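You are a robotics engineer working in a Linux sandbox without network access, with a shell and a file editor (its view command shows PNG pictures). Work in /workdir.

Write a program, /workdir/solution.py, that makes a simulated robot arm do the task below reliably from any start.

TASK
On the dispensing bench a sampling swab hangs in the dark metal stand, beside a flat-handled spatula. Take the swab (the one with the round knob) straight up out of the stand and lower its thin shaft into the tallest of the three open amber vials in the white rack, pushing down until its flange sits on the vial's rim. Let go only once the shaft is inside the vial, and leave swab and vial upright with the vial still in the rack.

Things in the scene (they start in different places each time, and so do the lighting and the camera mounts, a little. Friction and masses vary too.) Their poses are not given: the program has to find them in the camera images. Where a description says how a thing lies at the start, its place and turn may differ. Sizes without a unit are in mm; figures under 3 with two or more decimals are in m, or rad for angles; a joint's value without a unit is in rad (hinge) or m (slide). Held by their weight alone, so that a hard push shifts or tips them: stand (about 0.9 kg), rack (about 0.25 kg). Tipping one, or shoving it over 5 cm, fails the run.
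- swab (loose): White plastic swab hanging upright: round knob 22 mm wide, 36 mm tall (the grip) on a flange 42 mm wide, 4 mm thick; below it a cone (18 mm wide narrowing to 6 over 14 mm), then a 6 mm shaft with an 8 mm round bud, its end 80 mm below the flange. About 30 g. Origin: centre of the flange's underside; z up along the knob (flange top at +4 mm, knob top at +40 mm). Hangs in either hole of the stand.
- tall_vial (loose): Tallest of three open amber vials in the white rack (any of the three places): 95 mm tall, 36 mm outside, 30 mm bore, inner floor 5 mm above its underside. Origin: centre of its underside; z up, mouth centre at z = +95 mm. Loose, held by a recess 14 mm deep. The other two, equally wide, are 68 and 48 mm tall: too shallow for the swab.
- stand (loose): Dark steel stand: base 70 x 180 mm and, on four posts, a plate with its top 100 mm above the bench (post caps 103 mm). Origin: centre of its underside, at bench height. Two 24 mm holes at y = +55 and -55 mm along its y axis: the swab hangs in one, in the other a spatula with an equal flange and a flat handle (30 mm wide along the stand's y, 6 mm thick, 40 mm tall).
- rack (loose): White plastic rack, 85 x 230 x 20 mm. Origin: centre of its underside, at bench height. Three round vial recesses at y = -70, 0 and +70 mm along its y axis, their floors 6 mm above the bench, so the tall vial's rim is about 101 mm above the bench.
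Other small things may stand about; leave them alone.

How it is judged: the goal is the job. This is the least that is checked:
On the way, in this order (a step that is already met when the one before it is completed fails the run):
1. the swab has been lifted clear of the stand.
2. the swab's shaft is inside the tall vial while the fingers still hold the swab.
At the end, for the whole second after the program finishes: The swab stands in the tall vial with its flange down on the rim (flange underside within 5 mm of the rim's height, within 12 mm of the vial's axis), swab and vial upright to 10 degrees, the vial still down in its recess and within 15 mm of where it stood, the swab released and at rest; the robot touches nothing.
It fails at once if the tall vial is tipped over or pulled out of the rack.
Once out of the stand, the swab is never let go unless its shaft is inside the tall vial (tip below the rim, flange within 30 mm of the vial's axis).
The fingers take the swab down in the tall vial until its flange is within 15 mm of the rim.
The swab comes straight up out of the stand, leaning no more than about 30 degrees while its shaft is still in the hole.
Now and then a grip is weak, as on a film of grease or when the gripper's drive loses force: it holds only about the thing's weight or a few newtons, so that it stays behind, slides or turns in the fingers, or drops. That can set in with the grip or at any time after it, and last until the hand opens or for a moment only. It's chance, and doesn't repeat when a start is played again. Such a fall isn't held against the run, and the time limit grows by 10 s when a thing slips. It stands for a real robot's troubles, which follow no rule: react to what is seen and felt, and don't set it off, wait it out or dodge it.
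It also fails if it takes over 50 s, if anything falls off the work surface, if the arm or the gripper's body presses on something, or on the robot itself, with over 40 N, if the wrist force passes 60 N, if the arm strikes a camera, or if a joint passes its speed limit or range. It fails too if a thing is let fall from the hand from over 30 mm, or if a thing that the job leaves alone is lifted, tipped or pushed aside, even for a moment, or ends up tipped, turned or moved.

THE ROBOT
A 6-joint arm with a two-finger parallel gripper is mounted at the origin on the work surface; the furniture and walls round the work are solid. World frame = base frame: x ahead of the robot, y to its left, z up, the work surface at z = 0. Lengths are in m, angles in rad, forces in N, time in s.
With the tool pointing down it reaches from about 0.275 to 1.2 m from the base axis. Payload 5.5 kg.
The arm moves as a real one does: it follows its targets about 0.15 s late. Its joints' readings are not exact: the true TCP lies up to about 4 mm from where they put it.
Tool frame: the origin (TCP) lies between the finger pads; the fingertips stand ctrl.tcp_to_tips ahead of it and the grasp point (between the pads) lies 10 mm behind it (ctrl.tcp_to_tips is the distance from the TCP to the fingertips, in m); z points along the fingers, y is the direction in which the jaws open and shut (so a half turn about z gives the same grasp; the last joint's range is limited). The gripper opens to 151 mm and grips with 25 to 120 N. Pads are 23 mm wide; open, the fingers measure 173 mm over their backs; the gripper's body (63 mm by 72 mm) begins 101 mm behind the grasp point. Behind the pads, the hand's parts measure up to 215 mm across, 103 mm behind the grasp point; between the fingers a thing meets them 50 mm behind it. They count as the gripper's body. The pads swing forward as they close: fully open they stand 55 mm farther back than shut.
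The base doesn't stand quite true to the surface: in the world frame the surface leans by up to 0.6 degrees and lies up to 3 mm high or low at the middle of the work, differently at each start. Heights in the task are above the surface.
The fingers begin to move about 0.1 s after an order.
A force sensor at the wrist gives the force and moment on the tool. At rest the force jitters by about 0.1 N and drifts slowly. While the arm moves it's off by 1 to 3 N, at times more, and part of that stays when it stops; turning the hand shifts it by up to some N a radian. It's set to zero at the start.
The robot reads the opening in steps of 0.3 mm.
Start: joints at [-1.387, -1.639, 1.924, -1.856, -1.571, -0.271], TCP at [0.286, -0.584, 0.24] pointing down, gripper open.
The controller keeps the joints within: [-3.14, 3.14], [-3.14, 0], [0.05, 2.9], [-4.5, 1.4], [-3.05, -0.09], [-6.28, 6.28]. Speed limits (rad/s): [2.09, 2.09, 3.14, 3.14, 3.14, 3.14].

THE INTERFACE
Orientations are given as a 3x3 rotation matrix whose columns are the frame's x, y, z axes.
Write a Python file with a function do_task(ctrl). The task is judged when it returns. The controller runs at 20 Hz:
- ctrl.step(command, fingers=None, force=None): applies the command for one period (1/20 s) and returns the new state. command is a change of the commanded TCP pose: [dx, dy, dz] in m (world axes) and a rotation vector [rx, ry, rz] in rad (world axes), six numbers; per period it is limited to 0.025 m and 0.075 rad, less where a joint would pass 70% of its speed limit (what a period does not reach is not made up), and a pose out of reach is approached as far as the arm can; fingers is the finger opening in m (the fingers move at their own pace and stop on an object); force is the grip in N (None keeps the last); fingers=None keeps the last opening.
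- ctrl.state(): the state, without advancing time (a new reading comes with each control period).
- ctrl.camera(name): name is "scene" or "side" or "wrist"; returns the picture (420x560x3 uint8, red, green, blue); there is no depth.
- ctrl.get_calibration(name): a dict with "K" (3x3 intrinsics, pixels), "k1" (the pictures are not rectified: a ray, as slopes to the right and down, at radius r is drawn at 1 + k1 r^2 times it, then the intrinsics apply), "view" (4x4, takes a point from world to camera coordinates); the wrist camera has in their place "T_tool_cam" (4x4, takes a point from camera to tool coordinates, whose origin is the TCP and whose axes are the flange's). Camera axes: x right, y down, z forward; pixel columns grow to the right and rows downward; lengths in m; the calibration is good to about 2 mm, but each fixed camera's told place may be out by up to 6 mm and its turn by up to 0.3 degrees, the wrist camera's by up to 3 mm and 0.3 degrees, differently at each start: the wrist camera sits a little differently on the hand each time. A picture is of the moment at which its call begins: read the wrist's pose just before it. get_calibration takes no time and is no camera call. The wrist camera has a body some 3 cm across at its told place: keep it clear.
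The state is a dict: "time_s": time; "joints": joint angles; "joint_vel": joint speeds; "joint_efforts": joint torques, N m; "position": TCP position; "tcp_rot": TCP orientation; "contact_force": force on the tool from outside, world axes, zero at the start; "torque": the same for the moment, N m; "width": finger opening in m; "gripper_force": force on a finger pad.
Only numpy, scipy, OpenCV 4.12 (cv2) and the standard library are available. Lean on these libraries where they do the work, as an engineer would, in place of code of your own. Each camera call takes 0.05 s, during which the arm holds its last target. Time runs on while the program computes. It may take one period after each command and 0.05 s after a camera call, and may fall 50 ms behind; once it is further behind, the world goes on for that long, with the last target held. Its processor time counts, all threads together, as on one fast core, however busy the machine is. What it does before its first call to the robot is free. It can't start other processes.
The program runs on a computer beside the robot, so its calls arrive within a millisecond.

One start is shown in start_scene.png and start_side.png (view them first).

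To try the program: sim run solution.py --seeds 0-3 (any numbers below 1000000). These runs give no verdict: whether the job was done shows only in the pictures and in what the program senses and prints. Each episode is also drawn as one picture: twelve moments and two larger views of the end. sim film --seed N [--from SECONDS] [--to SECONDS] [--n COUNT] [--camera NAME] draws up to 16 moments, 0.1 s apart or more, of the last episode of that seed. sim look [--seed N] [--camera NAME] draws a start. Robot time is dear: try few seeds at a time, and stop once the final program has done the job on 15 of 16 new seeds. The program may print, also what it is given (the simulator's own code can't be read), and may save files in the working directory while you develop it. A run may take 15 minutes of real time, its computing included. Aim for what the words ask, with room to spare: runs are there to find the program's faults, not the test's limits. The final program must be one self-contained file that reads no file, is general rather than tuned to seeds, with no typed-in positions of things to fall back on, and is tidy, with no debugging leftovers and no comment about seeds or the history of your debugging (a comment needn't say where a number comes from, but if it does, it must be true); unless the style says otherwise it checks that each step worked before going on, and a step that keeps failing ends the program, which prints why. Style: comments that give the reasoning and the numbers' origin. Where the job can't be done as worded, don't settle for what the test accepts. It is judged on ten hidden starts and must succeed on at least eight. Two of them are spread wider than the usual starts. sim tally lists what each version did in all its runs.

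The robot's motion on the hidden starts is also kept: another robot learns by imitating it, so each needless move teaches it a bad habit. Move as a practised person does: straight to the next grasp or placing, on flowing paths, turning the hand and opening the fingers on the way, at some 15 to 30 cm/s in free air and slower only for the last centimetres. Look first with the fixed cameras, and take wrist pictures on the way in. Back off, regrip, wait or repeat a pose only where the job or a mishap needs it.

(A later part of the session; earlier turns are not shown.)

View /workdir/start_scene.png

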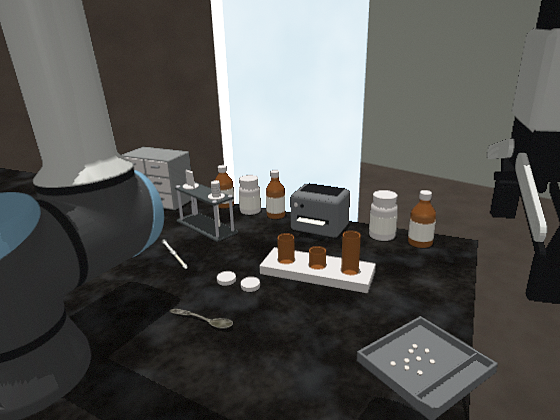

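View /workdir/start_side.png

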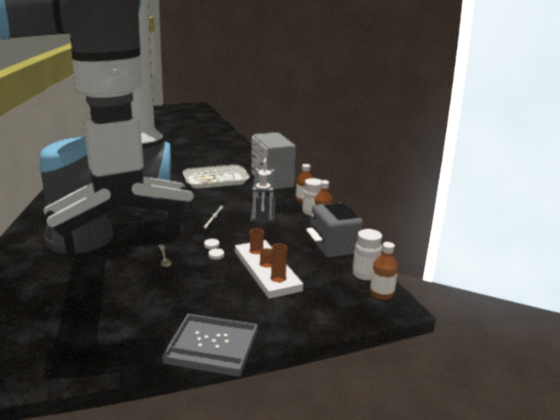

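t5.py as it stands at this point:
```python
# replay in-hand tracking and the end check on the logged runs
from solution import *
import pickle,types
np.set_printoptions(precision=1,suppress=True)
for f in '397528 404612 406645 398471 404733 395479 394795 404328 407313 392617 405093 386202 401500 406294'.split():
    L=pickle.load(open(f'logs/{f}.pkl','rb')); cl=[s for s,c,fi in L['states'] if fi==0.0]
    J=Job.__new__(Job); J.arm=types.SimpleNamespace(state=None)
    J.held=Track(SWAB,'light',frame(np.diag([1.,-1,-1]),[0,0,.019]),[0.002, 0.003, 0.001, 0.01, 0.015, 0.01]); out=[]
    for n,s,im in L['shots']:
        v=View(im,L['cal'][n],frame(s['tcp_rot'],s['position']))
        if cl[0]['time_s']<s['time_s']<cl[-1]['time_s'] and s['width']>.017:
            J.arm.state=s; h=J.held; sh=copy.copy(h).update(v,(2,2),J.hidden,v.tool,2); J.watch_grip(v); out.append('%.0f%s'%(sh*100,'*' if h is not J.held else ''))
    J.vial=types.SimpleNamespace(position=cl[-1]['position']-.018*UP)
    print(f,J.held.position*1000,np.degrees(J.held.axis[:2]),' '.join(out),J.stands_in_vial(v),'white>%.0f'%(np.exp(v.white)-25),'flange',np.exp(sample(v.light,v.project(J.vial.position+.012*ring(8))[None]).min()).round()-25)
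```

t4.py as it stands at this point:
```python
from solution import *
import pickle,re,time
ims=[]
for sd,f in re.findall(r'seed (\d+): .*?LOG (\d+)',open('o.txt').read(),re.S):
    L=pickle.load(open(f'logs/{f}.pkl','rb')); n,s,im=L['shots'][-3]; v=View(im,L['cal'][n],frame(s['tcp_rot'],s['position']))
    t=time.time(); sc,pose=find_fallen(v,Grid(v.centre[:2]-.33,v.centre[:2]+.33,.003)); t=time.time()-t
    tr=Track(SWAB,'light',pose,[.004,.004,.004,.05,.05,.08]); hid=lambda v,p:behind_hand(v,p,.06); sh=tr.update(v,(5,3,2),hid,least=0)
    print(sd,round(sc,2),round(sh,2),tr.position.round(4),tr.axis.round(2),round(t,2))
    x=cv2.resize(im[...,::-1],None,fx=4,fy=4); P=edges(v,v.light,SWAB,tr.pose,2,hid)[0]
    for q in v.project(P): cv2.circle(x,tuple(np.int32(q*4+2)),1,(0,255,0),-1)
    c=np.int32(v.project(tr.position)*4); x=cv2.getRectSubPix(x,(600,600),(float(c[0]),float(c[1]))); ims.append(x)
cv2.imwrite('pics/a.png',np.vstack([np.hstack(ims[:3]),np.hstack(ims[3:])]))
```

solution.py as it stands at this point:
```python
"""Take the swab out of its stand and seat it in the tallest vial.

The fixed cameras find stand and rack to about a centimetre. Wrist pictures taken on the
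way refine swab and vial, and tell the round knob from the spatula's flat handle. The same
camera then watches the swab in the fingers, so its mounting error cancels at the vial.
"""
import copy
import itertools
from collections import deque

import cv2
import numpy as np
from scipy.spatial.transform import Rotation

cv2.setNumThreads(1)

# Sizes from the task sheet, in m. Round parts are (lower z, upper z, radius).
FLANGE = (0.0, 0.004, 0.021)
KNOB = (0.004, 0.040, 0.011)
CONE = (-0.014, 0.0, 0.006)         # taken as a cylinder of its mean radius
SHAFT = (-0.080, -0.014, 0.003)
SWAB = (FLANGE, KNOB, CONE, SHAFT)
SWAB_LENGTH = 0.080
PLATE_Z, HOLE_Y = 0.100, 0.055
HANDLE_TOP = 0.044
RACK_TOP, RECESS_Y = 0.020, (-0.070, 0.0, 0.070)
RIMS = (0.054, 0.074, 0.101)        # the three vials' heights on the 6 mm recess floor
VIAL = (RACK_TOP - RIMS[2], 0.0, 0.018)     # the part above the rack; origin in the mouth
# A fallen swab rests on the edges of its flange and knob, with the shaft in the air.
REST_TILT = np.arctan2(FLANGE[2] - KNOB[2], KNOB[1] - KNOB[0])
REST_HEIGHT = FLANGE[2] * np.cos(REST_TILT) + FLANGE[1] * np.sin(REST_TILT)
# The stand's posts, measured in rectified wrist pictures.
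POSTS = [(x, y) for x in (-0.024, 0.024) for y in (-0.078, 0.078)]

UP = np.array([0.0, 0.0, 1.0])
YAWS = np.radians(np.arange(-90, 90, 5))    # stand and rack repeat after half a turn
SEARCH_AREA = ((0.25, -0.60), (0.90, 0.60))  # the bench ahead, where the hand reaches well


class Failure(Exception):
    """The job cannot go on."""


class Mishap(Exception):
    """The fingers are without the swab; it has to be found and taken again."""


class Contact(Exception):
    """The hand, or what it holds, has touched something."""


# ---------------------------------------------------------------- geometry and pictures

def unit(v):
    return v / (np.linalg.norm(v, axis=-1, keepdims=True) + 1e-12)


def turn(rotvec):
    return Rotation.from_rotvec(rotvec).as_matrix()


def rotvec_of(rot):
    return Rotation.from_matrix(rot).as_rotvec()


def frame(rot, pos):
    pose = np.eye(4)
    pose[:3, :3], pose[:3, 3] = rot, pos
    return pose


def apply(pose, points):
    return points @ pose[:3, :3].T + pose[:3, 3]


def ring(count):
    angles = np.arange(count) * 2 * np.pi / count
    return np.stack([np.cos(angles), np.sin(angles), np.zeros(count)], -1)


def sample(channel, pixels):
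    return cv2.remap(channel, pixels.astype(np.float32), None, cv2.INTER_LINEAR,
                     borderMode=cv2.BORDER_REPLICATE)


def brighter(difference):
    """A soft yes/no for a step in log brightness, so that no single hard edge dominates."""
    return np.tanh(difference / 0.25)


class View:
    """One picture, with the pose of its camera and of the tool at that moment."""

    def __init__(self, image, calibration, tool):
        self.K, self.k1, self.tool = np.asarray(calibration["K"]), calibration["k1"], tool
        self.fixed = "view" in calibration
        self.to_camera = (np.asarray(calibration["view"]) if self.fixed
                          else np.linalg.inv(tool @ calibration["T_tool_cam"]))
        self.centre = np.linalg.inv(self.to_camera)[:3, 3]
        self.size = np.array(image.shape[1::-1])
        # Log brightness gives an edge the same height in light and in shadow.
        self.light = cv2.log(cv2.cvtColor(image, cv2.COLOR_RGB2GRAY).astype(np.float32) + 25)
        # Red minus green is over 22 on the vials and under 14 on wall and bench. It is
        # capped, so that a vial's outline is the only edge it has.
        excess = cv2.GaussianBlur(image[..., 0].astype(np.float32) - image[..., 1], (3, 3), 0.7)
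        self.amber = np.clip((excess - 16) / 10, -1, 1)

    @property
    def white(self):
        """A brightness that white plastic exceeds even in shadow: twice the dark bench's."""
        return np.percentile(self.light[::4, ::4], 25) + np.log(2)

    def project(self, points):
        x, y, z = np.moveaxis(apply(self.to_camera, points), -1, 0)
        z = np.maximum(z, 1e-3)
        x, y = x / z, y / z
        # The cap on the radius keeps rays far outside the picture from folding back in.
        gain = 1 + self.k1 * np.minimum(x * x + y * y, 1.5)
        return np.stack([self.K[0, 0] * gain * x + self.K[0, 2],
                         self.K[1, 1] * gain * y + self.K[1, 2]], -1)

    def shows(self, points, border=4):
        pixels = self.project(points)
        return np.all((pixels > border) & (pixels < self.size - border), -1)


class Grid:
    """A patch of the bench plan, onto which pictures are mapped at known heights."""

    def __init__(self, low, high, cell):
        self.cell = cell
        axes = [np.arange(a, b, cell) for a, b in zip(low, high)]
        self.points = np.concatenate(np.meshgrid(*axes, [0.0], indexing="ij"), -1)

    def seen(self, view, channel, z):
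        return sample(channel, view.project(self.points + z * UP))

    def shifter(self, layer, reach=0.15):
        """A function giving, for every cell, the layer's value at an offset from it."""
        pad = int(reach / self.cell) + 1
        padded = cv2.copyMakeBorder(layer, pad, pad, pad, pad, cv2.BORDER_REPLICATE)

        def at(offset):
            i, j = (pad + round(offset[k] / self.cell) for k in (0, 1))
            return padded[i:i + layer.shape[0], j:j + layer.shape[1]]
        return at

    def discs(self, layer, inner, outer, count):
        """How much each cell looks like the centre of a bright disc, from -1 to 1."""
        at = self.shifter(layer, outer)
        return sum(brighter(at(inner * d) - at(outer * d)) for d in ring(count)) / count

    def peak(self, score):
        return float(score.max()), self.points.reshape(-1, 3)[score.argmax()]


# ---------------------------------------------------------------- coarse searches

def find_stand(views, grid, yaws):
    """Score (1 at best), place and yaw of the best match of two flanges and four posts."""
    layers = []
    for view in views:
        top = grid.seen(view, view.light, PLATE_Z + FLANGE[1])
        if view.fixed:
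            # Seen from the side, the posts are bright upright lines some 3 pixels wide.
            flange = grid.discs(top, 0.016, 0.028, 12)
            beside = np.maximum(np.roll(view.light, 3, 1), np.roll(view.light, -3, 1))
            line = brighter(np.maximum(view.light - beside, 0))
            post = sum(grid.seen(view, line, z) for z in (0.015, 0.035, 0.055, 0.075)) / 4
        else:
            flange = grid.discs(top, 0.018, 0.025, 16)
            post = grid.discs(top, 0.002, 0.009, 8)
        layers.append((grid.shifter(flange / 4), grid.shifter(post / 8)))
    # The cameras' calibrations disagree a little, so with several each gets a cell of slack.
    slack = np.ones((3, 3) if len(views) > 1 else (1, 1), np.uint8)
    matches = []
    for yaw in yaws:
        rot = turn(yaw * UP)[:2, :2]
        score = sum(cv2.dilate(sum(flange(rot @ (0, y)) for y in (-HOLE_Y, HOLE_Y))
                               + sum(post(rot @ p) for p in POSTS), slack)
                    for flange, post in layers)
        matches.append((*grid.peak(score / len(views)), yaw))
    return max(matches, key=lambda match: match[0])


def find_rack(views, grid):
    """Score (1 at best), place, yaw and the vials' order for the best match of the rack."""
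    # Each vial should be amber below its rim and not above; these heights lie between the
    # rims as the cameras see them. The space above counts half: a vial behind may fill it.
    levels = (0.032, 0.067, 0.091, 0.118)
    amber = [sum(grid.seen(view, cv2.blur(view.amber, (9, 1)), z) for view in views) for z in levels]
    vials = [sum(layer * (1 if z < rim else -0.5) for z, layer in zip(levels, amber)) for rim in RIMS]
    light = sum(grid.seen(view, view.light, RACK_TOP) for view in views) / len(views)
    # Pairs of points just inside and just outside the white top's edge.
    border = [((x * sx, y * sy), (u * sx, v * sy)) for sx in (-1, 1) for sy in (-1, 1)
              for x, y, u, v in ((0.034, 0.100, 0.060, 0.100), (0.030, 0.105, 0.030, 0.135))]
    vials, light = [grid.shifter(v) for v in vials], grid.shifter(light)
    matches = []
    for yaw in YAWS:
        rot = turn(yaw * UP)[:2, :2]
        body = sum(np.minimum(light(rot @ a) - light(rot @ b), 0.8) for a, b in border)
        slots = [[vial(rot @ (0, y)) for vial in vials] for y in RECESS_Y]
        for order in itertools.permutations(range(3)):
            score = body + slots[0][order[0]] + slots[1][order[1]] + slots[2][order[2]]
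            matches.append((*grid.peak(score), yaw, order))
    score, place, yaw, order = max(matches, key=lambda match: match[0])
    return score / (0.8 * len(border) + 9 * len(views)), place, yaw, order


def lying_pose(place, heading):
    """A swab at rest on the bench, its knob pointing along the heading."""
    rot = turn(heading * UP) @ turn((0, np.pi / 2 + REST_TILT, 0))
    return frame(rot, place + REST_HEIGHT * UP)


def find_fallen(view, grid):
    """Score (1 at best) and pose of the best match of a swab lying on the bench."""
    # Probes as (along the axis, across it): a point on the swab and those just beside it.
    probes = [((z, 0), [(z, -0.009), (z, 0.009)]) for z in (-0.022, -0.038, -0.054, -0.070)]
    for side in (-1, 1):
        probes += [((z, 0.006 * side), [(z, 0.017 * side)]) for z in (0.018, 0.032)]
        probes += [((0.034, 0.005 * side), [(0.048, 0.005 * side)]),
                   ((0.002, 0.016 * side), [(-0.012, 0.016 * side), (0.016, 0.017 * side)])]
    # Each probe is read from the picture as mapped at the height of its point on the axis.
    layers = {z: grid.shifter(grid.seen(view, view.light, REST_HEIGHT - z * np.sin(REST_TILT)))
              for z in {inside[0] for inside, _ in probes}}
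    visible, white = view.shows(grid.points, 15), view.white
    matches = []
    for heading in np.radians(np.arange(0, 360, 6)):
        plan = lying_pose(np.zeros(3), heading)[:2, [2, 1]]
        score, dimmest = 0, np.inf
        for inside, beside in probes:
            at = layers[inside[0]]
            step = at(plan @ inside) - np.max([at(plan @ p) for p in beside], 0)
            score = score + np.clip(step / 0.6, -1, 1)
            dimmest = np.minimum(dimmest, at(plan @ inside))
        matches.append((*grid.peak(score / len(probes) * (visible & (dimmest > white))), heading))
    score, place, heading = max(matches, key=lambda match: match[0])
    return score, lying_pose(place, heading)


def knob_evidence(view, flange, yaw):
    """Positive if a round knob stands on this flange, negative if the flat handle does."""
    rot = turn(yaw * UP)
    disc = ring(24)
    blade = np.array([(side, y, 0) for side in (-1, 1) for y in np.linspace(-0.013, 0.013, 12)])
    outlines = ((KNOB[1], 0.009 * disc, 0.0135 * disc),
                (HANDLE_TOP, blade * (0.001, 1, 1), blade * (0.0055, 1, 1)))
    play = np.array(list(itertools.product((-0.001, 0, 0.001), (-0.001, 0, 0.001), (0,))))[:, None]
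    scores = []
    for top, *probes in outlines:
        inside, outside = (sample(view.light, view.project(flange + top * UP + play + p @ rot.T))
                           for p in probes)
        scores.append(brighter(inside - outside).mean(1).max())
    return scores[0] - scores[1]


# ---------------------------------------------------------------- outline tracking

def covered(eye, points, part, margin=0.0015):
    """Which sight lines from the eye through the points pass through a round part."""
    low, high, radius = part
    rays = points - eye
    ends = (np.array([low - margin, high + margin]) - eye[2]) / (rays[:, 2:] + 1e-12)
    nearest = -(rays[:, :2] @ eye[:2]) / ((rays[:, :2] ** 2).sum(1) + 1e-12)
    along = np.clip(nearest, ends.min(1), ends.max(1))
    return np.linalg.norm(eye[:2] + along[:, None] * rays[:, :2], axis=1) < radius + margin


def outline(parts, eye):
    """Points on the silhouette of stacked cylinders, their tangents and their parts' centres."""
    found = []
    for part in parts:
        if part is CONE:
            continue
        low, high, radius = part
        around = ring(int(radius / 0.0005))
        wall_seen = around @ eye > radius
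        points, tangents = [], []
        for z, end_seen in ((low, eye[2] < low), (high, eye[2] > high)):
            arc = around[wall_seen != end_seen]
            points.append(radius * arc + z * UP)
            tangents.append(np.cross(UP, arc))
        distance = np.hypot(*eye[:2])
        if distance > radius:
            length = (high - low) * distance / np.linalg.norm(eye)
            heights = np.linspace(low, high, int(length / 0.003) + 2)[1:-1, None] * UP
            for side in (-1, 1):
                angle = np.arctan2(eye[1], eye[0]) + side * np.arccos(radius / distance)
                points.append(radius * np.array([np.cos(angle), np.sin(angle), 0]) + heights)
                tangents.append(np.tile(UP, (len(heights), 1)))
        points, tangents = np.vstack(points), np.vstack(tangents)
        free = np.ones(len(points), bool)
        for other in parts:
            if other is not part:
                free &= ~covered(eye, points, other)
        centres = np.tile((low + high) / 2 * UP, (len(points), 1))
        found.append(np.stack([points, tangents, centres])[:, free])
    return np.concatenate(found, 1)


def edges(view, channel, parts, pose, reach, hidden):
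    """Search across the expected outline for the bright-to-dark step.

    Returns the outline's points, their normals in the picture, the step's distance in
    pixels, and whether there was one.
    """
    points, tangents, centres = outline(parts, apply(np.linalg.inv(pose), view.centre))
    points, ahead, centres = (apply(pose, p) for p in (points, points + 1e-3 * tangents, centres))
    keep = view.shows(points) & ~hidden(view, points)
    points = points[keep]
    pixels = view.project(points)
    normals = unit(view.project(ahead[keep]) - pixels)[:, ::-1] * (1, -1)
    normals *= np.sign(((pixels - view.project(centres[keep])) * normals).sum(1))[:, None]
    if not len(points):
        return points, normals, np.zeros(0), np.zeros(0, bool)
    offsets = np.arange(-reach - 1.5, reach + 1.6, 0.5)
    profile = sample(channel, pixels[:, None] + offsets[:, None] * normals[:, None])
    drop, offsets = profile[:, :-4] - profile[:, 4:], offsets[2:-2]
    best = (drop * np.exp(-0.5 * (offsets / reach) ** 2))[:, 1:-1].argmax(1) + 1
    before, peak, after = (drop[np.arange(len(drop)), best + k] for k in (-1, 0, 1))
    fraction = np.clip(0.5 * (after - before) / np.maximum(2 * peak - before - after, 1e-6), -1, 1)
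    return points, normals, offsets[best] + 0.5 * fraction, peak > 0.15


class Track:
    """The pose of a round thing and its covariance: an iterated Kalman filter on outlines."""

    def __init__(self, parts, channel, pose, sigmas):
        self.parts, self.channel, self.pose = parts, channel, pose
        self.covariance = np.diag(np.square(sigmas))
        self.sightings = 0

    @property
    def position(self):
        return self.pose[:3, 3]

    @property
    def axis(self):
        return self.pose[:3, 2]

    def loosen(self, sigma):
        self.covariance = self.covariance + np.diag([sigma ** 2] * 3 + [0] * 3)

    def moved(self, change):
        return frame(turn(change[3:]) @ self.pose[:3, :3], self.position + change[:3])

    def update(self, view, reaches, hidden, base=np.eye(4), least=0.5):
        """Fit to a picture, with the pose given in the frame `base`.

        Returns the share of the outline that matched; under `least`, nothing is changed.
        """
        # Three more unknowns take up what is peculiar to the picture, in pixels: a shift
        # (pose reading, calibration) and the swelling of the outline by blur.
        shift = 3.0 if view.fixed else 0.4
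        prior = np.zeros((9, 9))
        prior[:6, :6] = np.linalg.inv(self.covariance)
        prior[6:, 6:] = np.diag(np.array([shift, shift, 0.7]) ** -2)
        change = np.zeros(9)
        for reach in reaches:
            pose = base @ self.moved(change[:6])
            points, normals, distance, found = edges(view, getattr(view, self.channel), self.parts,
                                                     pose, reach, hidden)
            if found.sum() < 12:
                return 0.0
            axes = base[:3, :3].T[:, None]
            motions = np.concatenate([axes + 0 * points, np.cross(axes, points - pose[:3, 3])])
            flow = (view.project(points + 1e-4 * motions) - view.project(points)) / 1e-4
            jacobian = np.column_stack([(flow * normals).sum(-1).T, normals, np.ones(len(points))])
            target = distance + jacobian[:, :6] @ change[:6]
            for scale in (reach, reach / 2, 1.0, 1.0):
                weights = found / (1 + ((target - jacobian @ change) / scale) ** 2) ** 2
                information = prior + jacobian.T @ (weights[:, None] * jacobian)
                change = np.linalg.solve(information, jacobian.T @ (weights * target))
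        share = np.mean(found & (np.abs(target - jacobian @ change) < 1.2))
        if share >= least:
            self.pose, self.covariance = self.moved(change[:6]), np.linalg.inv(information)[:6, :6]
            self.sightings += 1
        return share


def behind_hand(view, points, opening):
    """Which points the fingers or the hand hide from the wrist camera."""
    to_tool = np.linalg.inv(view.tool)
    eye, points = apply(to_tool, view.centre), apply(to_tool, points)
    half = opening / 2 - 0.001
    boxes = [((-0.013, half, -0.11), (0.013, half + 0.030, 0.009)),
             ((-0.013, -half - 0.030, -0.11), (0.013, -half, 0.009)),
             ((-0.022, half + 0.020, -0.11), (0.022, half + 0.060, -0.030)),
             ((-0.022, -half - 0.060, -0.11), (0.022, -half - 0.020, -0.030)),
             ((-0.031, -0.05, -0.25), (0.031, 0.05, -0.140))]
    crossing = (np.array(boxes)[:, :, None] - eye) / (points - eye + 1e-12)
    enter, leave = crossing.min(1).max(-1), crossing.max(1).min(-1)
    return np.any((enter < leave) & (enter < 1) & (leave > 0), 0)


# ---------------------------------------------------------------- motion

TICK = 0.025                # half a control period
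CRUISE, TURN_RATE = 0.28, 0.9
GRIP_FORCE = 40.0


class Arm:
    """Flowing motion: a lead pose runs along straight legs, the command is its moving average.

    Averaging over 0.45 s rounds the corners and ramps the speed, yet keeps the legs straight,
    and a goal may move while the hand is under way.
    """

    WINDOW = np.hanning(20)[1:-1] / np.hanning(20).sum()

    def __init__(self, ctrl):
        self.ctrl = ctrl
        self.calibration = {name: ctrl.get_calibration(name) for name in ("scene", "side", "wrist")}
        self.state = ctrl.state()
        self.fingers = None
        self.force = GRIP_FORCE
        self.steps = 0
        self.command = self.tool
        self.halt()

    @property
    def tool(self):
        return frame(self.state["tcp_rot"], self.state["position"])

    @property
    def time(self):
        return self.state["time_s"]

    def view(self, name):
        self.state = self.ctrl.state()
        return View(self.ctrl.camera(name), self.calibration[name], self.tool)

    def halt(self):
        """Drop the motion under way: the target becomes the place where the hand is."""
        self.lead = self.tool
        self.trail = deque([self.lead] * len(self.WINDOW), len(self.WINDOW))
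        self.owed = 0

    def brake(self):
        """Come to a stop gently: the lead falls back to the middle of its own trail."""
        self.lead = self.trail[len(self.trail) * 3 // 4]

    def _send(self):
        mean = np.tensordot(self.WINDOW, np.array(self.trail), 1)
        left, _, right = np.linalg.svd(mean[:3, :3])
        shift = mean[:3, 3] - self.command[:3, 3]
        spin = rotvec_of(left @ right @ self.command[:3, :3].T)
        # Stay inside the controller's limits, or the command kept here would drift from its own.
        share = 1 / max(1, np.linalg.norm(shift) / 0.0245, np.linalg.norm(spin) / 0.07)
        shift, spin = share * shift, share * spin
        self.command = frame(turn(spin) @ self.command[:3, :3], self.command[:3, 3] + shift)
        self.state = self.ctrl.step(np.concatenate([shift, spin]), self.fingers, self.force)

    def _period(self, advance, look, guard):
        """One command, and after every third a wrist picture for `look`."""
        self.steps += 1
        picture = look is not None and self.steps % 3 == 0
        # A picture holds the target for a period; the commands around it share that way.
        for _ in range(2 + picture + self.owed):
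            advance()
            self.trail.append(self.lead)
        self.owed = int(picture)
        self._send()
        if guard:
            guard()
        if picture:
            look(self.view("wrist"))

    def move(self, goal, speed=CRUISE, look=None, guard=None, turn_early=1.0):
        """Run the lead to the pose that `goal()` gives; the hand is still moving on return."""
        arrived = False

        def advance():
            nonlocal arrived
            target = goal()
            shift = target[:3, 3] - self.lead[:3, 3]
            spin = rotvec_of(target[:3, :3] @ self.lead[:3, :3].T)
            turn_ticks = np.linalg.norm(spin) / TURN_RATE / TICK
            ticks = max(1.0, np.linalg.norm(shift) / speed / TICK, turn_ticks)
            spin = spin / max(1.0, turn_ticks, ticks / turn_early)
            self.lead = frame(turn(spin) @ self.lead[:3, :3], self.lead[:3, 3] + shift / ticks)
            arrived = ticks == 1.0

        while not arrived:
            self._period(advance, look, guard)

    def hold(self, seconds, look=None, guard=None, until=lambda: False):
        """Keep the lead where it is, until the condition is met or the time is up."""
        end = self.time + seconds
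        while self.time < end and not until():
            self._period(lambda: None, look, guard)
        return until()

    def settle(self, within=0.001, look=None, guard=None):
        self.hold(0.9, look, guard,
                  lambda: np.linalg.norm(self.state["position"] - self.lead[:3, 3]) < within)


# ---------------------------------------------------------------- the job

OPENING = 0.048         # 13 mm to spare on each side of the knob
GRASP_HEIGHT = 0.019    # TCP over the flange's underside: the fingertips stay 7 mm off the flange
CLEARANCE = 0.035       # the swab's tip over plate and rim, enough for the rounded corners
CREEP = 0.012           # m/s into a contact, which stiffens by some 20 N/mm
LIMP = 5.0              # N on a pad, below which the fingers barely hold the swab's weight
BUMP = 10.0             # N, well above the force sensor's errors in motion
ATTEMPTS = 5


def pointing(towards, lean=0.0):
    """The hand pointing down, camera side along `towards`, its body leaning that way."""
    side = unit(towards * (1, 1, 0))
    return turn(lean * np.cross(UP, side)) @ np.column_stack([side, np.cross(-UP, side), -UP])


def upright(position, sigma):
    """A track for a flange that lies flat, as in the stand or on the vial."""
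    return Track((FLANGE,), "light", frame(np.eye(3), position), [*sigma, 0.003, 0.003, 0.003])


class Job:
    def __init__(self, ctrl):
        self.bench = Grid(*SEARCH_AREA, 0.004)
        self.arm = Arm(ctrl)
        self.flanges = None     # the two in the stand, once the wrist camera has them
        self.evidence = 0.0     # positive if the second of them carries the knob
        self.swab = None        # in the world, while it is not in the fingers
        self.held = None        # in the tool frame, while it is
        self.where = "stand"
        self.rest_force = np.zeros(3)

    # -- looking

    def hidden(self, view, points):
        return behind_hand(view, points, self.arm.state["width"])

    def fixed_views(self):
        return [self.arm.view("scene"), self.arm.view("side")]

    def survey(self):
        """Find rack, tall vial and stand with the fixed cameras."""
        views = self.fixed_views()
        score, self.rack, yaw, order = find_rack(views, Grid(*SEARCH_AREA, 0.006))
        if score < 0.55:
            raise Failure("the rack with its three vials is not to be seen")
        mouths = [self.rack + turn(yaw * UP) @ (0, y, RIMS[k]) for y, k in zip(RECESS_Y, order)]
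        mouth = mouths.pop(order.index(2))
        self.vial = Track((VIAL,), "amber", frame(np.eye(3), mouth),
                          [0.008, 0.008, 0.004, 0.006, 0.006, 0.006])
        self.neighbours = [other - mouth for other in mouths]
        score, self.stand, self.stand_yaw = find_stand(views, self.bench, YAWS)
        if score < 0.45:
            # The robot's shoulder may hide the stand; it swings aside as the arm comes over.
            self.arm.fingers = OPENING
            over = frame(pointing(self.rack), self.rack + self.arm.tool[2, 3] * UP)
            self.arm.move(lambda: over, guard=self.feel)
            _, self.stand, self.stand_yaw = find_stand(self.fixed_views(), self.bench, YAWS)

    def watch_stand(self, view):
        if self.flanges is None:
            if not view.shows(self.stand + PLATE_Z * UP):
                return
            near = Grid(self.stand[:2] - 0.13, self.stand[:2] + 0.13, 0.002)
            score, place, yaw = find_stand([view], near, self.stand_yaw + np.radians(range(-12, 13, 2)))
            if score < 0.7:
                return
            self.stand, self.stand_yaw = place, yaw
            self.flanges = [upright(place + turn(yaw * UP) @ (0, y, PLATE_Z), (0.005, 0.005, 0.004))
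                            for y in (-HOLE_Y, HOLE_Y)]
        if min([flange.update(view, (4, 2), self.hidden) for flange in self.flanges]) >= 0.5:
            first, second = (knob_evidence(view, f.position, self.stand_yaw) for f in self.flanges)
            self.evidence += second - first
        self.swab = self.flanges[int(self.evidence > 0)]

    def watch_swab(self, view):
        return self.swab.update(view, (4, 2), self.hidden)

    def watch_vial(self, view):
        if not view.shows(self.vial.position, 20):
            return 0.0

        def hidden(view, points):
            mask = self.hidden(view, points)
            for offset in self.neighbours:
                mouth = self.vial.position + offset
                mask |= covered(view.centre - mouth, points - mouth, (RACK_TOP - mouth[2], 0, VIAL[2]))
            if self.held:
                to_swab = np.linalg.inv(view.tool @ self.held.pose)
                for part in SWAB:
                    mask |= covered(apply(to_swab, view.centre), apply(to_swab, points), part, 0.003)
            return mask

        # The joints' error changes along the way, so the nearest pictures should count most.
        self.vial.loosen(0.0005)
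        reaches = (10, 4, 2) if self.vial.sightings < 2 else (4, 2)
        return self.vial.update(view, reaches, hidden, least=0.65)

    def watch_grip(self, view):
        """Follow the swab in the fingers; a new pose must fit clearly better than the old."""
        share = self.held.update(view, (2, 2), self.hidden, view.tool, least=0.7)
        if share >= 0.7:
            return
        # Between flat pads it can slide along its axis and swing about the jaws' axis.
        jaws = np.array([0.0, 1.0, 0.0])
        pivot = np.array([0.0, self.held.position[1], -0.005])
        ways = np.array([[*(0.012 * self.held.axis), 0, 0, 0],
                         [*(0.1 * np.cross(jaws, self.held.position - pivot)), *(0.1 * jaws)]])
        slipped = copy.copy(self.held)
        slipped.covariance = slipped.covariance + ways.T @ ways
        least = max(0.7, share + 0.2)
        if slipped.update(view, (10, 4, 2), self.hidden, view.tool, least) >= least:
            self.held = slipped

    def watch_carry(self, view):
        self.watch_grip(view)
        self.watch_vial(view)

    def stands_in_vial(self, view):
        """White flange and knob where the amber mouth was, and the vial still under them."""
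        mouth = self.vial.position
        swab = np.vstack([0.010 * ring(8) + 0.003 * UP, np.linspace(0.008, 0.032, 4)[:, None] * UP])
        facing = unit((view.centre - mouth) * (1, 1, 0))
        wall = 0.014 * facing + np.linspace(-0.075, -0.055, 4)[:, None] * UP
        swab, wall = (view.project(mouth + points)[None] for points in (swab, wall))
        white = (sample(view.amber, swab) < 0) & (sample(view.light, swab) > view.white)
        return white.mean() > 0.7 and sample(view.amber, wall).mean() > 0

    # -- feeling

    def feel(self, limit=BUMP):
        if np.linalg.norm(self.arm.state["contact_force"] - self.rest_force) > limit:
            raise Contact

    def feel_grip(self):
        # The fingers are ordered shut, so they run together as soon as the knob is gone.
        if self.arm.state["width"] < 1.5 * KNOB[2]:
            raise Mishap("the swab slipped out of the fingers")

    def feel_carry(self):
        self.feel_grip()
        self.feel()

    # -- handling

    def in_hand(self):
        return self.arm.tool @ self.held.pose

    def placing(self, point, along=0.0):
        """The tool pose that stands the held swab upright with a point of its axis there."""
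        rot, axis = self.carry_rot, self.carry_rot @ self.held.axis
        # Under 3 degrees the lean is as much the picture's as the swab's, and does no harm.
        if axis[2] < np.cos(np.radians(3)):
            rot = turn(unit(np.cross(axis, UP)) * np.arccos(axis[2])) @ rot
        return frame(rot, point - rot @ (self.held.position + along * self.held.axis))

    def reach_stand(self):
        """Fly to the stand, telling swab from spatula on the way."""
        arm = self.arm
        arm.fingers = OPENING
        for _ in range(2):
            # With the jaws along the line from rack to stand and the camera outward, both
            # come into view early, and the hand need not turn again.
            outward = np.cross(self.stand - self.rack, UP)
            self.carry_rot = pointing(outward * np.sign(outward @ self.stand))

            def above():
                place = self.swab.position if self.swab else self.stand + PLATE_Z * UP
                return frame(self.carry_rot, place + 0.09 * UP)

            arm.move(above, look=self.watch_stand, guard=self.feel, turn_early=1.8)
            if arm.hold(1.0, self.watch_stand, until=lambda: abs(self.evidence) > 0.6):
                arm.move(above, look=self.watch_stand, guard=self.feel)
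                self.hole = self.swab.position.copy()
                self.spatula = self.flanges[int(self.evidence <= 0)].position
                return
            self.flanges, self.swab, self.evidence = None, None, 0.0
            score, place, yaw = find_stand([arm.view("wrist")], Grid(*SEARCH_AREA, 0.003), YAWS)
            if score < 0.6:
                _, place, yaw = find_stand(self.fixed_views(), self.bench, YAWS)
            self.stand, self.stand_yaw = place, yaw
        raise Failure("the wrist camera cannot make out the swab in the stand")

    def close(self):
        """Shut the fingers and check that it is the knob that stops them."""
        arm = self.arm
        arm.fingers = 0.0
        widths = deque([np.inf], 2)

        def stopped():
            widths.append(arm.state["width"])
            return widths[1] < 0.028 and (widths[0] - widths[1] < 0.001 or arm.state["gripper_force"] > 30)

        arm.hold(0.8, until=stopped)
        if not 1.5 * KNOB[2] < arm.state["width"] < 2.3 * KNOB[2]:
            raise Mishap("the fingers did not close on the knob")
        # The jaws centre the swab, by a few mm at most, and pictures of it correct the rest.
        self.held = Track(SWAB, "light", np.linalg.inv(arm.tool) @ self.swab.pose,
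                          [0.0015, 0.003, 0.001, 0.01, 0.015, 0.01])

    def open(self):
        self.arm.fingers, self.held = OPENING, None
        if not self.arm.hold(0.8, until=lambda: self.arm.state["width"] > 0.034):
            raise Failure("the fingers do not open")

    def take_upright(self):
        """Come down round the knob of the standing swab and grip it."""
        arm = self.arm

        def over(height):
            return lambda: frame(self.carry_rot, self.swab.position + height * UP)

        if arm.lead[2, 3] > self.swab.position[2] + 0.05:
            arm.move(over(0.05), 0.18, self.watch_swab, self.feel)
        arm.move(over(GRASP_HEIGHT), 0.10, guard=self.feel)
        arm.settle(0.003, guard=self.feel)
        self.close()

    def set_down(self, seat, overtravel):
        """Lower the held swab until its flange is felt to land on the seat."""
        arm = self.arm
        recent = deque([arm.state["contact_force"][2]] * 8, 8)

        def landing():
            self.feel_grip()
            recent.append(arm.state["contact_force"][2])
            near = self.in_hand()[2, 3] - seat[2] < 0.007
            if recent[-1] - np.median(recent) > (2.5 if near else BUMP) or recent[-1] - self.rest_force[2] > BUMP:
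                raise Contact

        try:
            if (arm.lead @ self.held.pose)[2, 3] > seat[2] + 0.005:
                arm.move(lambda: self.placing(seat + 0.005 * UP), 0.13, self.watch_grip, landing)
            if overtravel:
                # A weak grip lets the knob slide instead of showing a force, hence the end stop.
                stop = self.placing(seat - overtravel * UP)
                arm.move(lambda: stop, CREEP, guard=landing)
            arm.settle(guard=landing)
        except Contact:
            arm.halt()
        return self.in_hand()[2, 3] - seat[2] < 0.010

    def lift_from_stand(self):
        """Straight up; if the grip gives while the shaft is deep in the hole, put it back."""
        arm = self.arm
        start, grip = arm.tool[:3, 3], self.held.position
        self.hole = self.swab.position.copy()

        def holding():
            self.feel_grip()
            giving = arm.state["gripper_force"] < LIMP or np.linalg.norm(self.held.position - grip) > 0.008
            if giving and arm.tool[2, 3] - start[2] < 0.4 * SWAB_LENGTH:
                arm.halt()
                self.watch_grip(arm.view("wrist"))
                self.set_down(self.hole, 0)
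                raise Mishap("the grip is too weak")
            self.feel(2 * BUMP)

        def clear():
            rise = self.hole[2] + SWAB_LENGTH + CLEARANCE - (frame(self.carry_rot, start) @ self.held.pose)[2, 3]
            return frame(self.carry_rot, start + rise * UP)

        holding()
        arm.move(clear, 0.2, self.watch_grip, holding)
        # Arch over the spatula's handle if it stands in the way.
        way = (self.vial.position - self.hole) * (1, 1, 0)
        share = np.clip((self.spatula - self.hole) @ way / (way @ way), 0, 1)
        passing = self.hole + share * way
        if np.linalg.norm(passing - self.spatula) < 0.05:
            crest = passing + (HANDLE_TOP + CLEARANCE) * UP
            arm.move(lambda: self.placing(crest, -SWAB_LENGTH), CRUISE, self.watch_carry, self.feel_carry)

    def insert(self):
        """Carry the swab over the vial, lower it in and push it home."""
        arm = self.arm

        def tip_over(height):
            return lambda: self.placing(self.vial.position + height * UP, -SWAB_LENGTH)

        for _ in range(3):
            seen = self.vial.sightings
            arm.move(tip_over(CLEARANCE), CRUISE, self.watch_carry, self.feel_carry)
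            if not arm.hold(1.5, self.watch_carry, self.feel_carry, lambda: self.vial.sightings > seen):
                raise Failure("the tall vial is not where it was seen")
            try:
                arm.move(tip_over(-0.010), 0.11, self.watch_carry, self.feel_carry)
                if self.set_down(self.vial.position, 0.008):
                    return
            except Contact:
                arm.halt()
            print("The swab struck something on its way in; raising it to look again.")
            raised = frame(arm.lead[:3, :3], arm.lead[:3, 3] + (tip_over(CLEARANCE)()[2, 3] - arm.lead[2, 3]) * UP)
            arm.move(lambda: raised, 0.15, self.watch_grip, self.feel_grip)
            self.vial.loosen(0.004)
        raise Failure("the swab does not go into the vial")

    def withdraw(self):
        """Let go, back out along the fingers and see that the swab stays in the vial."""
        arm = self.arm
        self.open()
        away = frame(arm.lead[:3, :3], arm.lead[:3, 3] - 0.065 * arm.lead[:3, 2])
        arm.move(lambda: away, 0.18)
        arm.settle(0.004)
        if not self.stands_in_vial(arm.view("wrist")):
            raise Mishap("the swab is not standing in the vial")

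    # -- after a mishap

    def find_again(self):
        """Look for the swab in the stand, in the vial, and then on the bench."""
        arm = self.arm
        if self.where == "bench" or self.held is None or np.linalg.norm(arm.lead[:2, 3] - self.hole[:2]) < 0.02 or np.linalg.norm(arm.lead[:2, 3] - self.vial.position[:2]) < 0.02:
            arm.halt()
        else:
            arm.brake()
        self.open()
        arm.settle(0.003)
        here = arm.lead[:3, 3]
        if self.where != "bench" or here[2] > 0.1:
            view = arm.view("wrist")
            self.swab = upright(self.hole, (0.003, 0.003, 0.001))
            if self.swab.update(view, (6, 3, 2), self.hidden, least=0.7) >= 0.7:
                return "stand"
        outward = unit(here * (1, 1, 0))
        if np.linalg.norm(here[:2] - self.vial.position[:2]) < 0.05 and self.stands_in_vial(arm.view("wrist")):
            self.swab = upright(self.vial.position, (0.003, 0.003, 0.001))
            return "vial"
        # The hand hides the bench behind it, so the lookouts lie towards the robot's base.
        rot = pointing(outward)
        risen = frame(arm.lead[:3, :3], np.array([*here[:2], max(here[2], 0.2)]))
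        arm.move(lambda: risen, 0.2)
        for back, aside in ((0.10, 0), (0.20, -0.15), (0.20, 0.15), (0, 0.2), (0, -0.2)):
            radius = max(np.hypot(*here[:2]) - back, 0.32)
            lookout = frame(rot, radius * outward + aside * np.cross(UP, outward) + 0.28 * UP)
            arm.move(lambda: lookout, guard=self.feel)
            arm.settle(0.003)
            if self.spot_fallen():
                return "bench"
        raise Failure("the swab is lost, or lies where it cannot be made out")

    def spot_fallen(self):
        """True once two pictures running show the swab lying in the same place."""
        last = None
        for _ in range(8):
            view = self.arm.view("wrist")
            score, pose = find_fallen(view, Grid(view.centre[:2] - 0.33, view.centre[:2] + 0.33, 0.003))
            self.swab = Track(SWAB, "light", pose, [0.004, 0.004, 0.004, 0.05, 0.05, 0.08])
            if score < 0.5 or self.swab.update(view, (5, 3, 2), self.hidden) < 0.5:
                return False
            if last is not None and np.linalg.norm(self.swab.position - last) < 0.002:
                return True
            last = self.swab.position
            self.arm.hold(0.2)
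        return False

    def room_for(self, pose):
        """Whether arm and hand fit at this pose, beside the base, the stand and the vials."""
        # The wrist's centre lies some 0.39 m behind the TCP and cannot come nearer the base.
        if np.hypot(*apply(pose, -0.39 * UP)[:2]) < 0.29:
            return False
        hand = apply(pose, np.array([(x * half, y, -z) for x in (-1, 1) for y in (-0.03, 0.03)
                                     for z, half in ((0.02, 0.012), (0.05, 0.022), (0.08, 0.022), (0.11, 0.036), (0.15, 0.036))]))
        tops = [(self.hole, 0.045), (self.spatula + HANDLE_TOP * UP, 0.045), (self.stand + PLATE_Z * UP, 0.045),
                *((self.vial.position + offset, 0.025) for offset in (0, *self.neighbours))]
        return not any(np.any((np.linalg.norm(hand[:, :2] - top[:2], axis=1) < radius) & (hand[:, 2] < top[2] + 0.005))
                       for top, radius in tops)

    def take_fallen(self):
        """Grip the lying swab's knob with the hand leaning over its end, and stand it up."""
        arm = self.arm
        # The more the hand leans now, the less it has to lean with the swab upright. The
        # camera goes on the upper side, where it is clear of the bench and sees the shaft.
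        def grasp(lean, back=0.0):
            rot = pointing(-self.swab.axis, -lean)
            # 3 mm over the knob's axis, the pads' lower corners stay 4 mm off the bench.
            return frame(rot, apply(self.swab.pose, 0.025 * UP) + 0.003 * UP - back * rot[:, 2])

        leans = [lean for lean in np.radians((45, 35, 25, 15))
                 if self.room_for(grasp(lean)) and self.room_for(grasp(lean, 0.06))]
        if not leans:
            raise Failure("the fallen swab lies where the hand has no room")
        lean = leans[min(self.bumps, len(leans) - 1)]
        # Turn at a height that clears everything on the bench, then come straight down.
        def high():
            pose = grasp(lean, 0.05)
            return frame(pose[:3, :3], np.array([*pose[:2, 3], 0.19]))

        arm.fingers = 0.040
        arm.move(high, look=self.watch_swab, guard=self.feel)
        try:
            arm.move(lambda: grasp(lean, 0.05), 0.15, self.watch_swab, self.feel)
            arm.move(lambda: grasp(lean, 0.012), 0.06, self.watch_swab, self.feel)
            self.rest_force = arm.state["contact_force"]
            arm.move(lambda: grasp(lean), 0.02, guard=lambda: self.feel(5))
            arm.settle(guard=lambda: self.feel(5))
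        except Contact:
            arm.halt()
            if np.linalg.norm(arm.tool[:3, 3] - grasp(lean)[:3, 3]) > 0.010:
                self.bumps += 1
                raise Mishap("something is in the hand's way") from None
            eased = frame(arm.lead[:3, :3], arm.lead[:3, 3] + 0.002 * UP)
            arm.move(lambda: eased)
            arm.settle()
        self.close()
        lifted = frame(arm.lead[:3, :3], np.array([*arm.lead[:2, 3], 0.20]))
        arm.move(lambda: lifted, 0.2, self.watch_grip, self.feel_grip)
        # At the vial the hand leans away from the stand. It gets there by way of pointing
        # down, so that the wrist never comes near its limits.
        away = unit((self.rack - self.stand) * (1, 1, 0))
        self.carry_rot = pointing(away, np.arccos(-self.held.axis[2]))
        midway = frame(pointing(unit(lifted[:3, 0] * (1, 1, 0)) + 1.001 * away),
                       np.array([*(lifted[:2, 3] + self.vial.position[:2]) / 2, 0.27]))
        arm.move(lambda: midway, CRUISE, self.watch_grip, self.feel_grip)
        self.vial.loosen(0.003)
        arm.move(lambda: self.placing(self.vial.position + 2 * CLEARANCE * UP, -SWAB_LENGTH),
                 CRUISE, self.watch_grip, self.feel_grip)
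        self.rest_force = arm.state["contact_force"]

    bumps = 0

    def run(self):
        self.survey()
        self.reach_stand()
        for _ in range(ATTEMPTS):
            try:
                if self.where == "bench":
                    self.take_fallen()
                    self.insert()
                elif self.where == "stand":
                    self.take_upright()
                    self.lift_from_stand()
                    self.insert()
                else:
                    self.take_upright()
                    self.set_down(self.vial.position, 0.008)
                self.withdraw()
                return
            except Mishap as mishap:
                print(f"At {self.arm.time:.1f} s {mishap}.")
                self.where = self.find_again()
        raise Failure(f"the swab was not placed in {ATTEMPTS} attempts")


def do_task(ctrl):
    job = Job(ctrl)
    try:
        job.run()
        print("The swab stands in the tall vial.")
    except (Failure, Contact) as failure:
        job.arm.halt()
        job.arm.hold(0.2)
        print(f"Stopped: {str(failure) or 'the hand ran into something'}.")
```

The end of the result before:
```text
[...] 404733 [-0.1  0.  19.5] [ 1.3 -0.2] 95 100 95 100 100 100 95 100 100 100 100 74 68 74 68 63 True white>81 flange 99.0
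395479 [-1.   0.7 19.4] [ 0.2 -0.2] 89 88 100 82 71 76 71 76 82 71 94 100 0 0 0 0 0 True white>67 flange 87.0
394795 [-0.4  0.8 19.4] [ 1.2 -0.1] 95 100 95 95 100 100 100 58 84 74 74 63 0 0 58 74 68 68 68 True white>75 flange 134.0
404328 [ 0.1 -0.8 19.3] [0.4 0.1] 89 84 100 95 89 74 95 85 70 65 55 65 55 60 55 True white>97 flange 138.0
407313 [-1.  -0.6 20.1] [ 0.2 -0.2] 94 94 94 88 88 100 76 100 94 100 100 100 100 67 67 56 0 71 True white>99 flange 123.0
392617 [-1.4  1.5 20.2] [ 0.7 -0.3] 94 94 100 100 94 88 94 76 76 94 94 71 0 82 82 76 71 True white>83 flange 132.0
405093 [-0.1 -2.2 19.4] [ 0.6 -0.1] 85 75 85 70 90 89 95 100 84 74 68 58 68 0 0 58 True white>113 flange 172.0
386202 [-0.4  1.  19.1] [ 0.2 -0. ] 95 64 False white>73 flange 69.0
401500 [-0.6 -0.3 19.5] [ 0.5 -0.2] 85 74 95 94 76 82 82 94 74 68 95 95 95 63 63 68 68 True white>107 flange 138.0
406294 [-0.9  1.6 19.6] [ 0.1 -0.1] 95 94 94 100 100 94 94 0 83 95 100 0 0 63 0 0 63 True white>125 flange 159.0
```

```bash
cd /workdir; python3 - <<'E'
s=open('a_geo.py').read()
s=s.replace('''        score, dimmest = 0, np.inf
''','''        score = 0
''').replace('''            dimmest = np.minimum(dimmest, at(plan @ inside))
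''','''        # Thin bright things, such as a syringe, have no white breadth where the knob would be.
        dimmest = np.min([layers[z](plan @ (z, y)) for z in (0.018, 0.032) for y in (-0.006, 0, 0.006)], 0)
''').replace("twice the dark bench's","well over the dark bench's").replace("np.log(2)","0.5").replace("radius / 0.0005","radius / 0.0003")
open('a_geo.py','w').write(s)
E
cat a_geo.py b_arm.py c_task.py > solution.py; python3 t4.py; cat > t6.py <<'E'
from solution import *
import pickle,types
np.set_printoptions(precision=1,suppress=True)
for f in '397528 404612 406645 398471 404733 395479 394795 404328 407313 392617 405093 386202 401500 406294'.split():
    L=pickle.load(open(f'logs/{f}.pkl','rb')); cl=[s for s,c,fi in L['states'] if fi==0.0]
    J=Job.__new__(Job); J.arm=types.SimpleNamespace(state=cl[10])
    vs=[View(im,L['cal'][n],frame(s['tcp_rot'],s['position'])) for n,s,im in L['shots'] if cl[0]['time_s']<s['time_s']<cl[-1]['time_s'] and s['width']>.017]
    J.held=Track(SWAB,'light',frame(np.diag([1.,-1,-1]),[0,0,.019]),[0.002, 0.003, 0.001, 0.01, 0.015, 0.01])
    for v in vs[:4]: J.watch_grip(v)
    h0=J.held; tip=lambda h:apply(h.pose,-.08*UP)*1000; r=[]
    for dz,a in ((0,0),(-.006,0),(-.015,0),(0,8),(0,-8),(-.01,15)):
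        J.held=copy.copy(h0); P=frame(np.eye(3),[0,0,-.005]); J.held.pose=P@frame(turn([0,np.radians(a),0]),[0,0,dz])@np.linalg.inv(P)@h0.pose
        for v in vs[4:]: J.watch_grip(v)
        r.append((tip(J.held)-tip(h0))[[0,2]])
    print(f,tip(h0),*r)
E
python3 t6.py
```

```text
14 0.65 0.35 [ 0.725  -0.1313  0.0217] [-0.93 -0.3  -0.22] 0.37
15 0.66 0.4 [ 0.3783 -0.0432  0.0217] [ 0.67 -0.7  -0.25] 0.17
16 0.64 0.76 [ 0.6417 -0.0987  0.0221] [ 0.17 -0.95 -0.27] 0.29
17 0.6 0.75 [ 0.4146 -0.1526  0.0222] [ 0.82 -0.5  -0.27] 0.3
18 0.99 1.0 [0.6135 0.1847 0.0206] [-0.14 -0.95 -0.26] 0.34
19 0.93 0.94 [ 0.4616 -0.3061  0.0195] [ 0.45 -0.85 -0.28] 0.33
397528 [ 0.3  0.8 99.1] [0.5 0.6] [-2.1  0.6] [0.4 2.1] [0.6 1.7] [-11.5  -2.2] [-4.3 -8. ]
404612 [-1.  -2.  99.5] [-1.2  0.7] [-3.2  0.8] [-3.5  0.1] [-2.8  1. ] [-10.7  -2.6] [-5.7 -8.5]
406645 [-1.1  1.  99.3] [-0.3  0.3] [-4.  -0.6] [-4.3 -1.8] [4.7 0.6] [-11.9  -2.4] [-6.2 -9.1]
398471 [-0.4 -0.3 99.3] [0.3 0.3] [1.9 1.3] [1.8 1.9] [2.  1.2] [-12.   -2.1] [-2.5 -7.3]
404733 [-1.4  0.2 99.5] [-0.6  0. ] [-1.2  0.3] [-1.3  0.3] [-1.1  2.2] [-8.9 -1.9] [-3.9 -8.7]
395479 [-1.2  0.8 99.3] [0.7 0.6] [-0.6  0.2] [0.9 1.5] [1.7 0.3] [-11.2  -2.7] [ 4.5 -6.7]
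394795 [-1.8  0.8 99.4] [-0.5 -0.1] [-1.  -0.3] [-1.1 -0.2] [1.7 1.2] [-9.3 -1.9] [-3.1 -8.9]
404328 [-0.4 -1.  99.3] [0.1 0.2] [-0.7 -0.8] [-0.9 -0.4] [1.6 0.6] [-2.9 -1.5] [ 1.1 -7.9]
407313 [-1.5 -0.7 99.4] [0.9 1. ] [1.  1.8] [0.9 2.2] [1.2 1.5] [-9.6 -2.4] [ 3.  -4.4]
392617 [-2.1  1.6 99.4] [0.4 1.2] [-2.4  0.1] [-2.7 -0.4] [1.1 2.6] [-10.5  -3.2] [-4.6 -8.6]
405093 [-0.8 -2.2 99.2] [-0.2  0.2] [0.9 1.1] [0.8 1.4] [1.2 0.6] [-1.9  0.1] [-1.4 -7.9]
386202 [ 0.2  0.9 98.8] [0. 0.] [ 0. -6.] [  0. -15.] [14.4 -1. ] [-14.4  -1. ] [ 26.9 -13.6]
401500 [-1.6 -0.3 99.2] [0.6 0.3] [2.4 1.3] [2.1 1.4] [2.4 0.5] [-8.5 -2.2] [-2.5 -8.2]
406294 [-0.8  2.1 99.3] [0.1 0.6] [0.5 0.3] [0.3 0.8] [0.4 0.6] [-2.9 -0.2] [-4.3 -8.8]
```

```bash
cd /workdir; python3 - <<'E'
s=open('a_geo.py').read()
s=s.replace('''def find_fallen(view, grid):
    """Score (1 at best) and pose of the best match of a swab lying on the bench."""
''','''def find_fallen(view, grid, before, after):
    """Poses that match a swab lying on the bench, the best first.

    Its knob has to lie where a fixed camera now sees something bright that it didn't before.
    """
    gain = np.max([grid.seen(new, new.light, REST_HEIGHT) - grid.seen(old, old.light, REST_HEIGHT)
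                   for old, new in zip(before, after)], 0)
    fresh = grid.shifter(cv2.dilate(cv2.blur(gain, (3, 3)), np.ones((5, 5), np.uint8)) - 0.7)
''')
s=s.replace('''        matches.append((*grid.peak(score / len(probes) * (visible & (dimmest > white))), heading))
    score, place, heading = max(matches, key=lambda match: match[0])
    return score, lying_pose(place, heading)''','''        possible = visible & (dimmest > white) & (fresh(plan @ (0.022, 0)) > 0)
        matches.append((*grid.peak(score / len(probes) * possible), heading))
    matches.sort(key=lambda match: -match[0])
    return [lying_pose(place, heading) for score, place, heading in matches[:8] if score > 0.4]''')
open('a_geo.py','w').write(s)
s=open('t4.py').read()
s=s.replace("t=time.time(); sc,pose=find_fallen(v,Grid(v.centre[:2]-.33,v.centre[:2]+.33,.003)); t=time.time()-t","V=[View(i,L['cal'][k],None) for k,_,i in L['shots'][:2]+L['shots'][-2:]]; t=time.time(); ps=find_fallen(v,Grid(v.centre[:2]-.33,v.centre[:2]+.33,.003),V[:2],V[2:]); t=time.time()-t; sc=0; shs=[Track(SWAB,'light',p,[.004,.004,.004,.05,.05,.08]).update(v,(5,3,2),lambda v,p:behind_hand(v,p,.06)) for p in ps]; print(np.round(shs,2)); pose=ps[np.argmax(shs)]")
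open('t4.py','w').write(s)
E
cat a_geo.py b_arm.py c_task.py > solution.py; python3 t4.py
```

View /workdir/pics/a.png

```text
[0.45 0.6  0.24 0.29 0.34 0.42 0.3  0.31]
14 0 0.6 [ 0.3999 -0.0672  0.021 ] [ 0.67 -0.69 -0.27] 0.35
[0.4  0.67 0.36 0.34 0.2  0.55 0.36 0.47]
15 0 0.67 [ 0.4074 -0.0683  0.0225] [ 0.68 -0.69 -0.26] 0.27
[0.76 0.76 0.62 0.3  0.3  0.28 0.28 0.31]
16 0 0.76 [ 0.6417 -0.0987  0.0221] [ 0.17 -0.95 -0.27] 0.3
[0.75 0.   0.83 0.34 0.76 0.87 0.17 0.57]
17 0 0.87 [ 0.4155 -0.1486  0.021 ] [ 0.74 -0.62 -0.27] 0.31
[1.   1.   0.24 0.31 0.26 0.3  1.   0.39]
18 0 1.0 [0.6135 0.1847 0.0206] [-0.14 -0.95 -0.26] 0.29
[0.94 0.94 0.93 0.93 0.56 0.93 0.33 0.32]
19 0 0.94 [ 0.4616 -0.3061  0.0195] [ 0.45 -0.85 -0.28] 0.35
```

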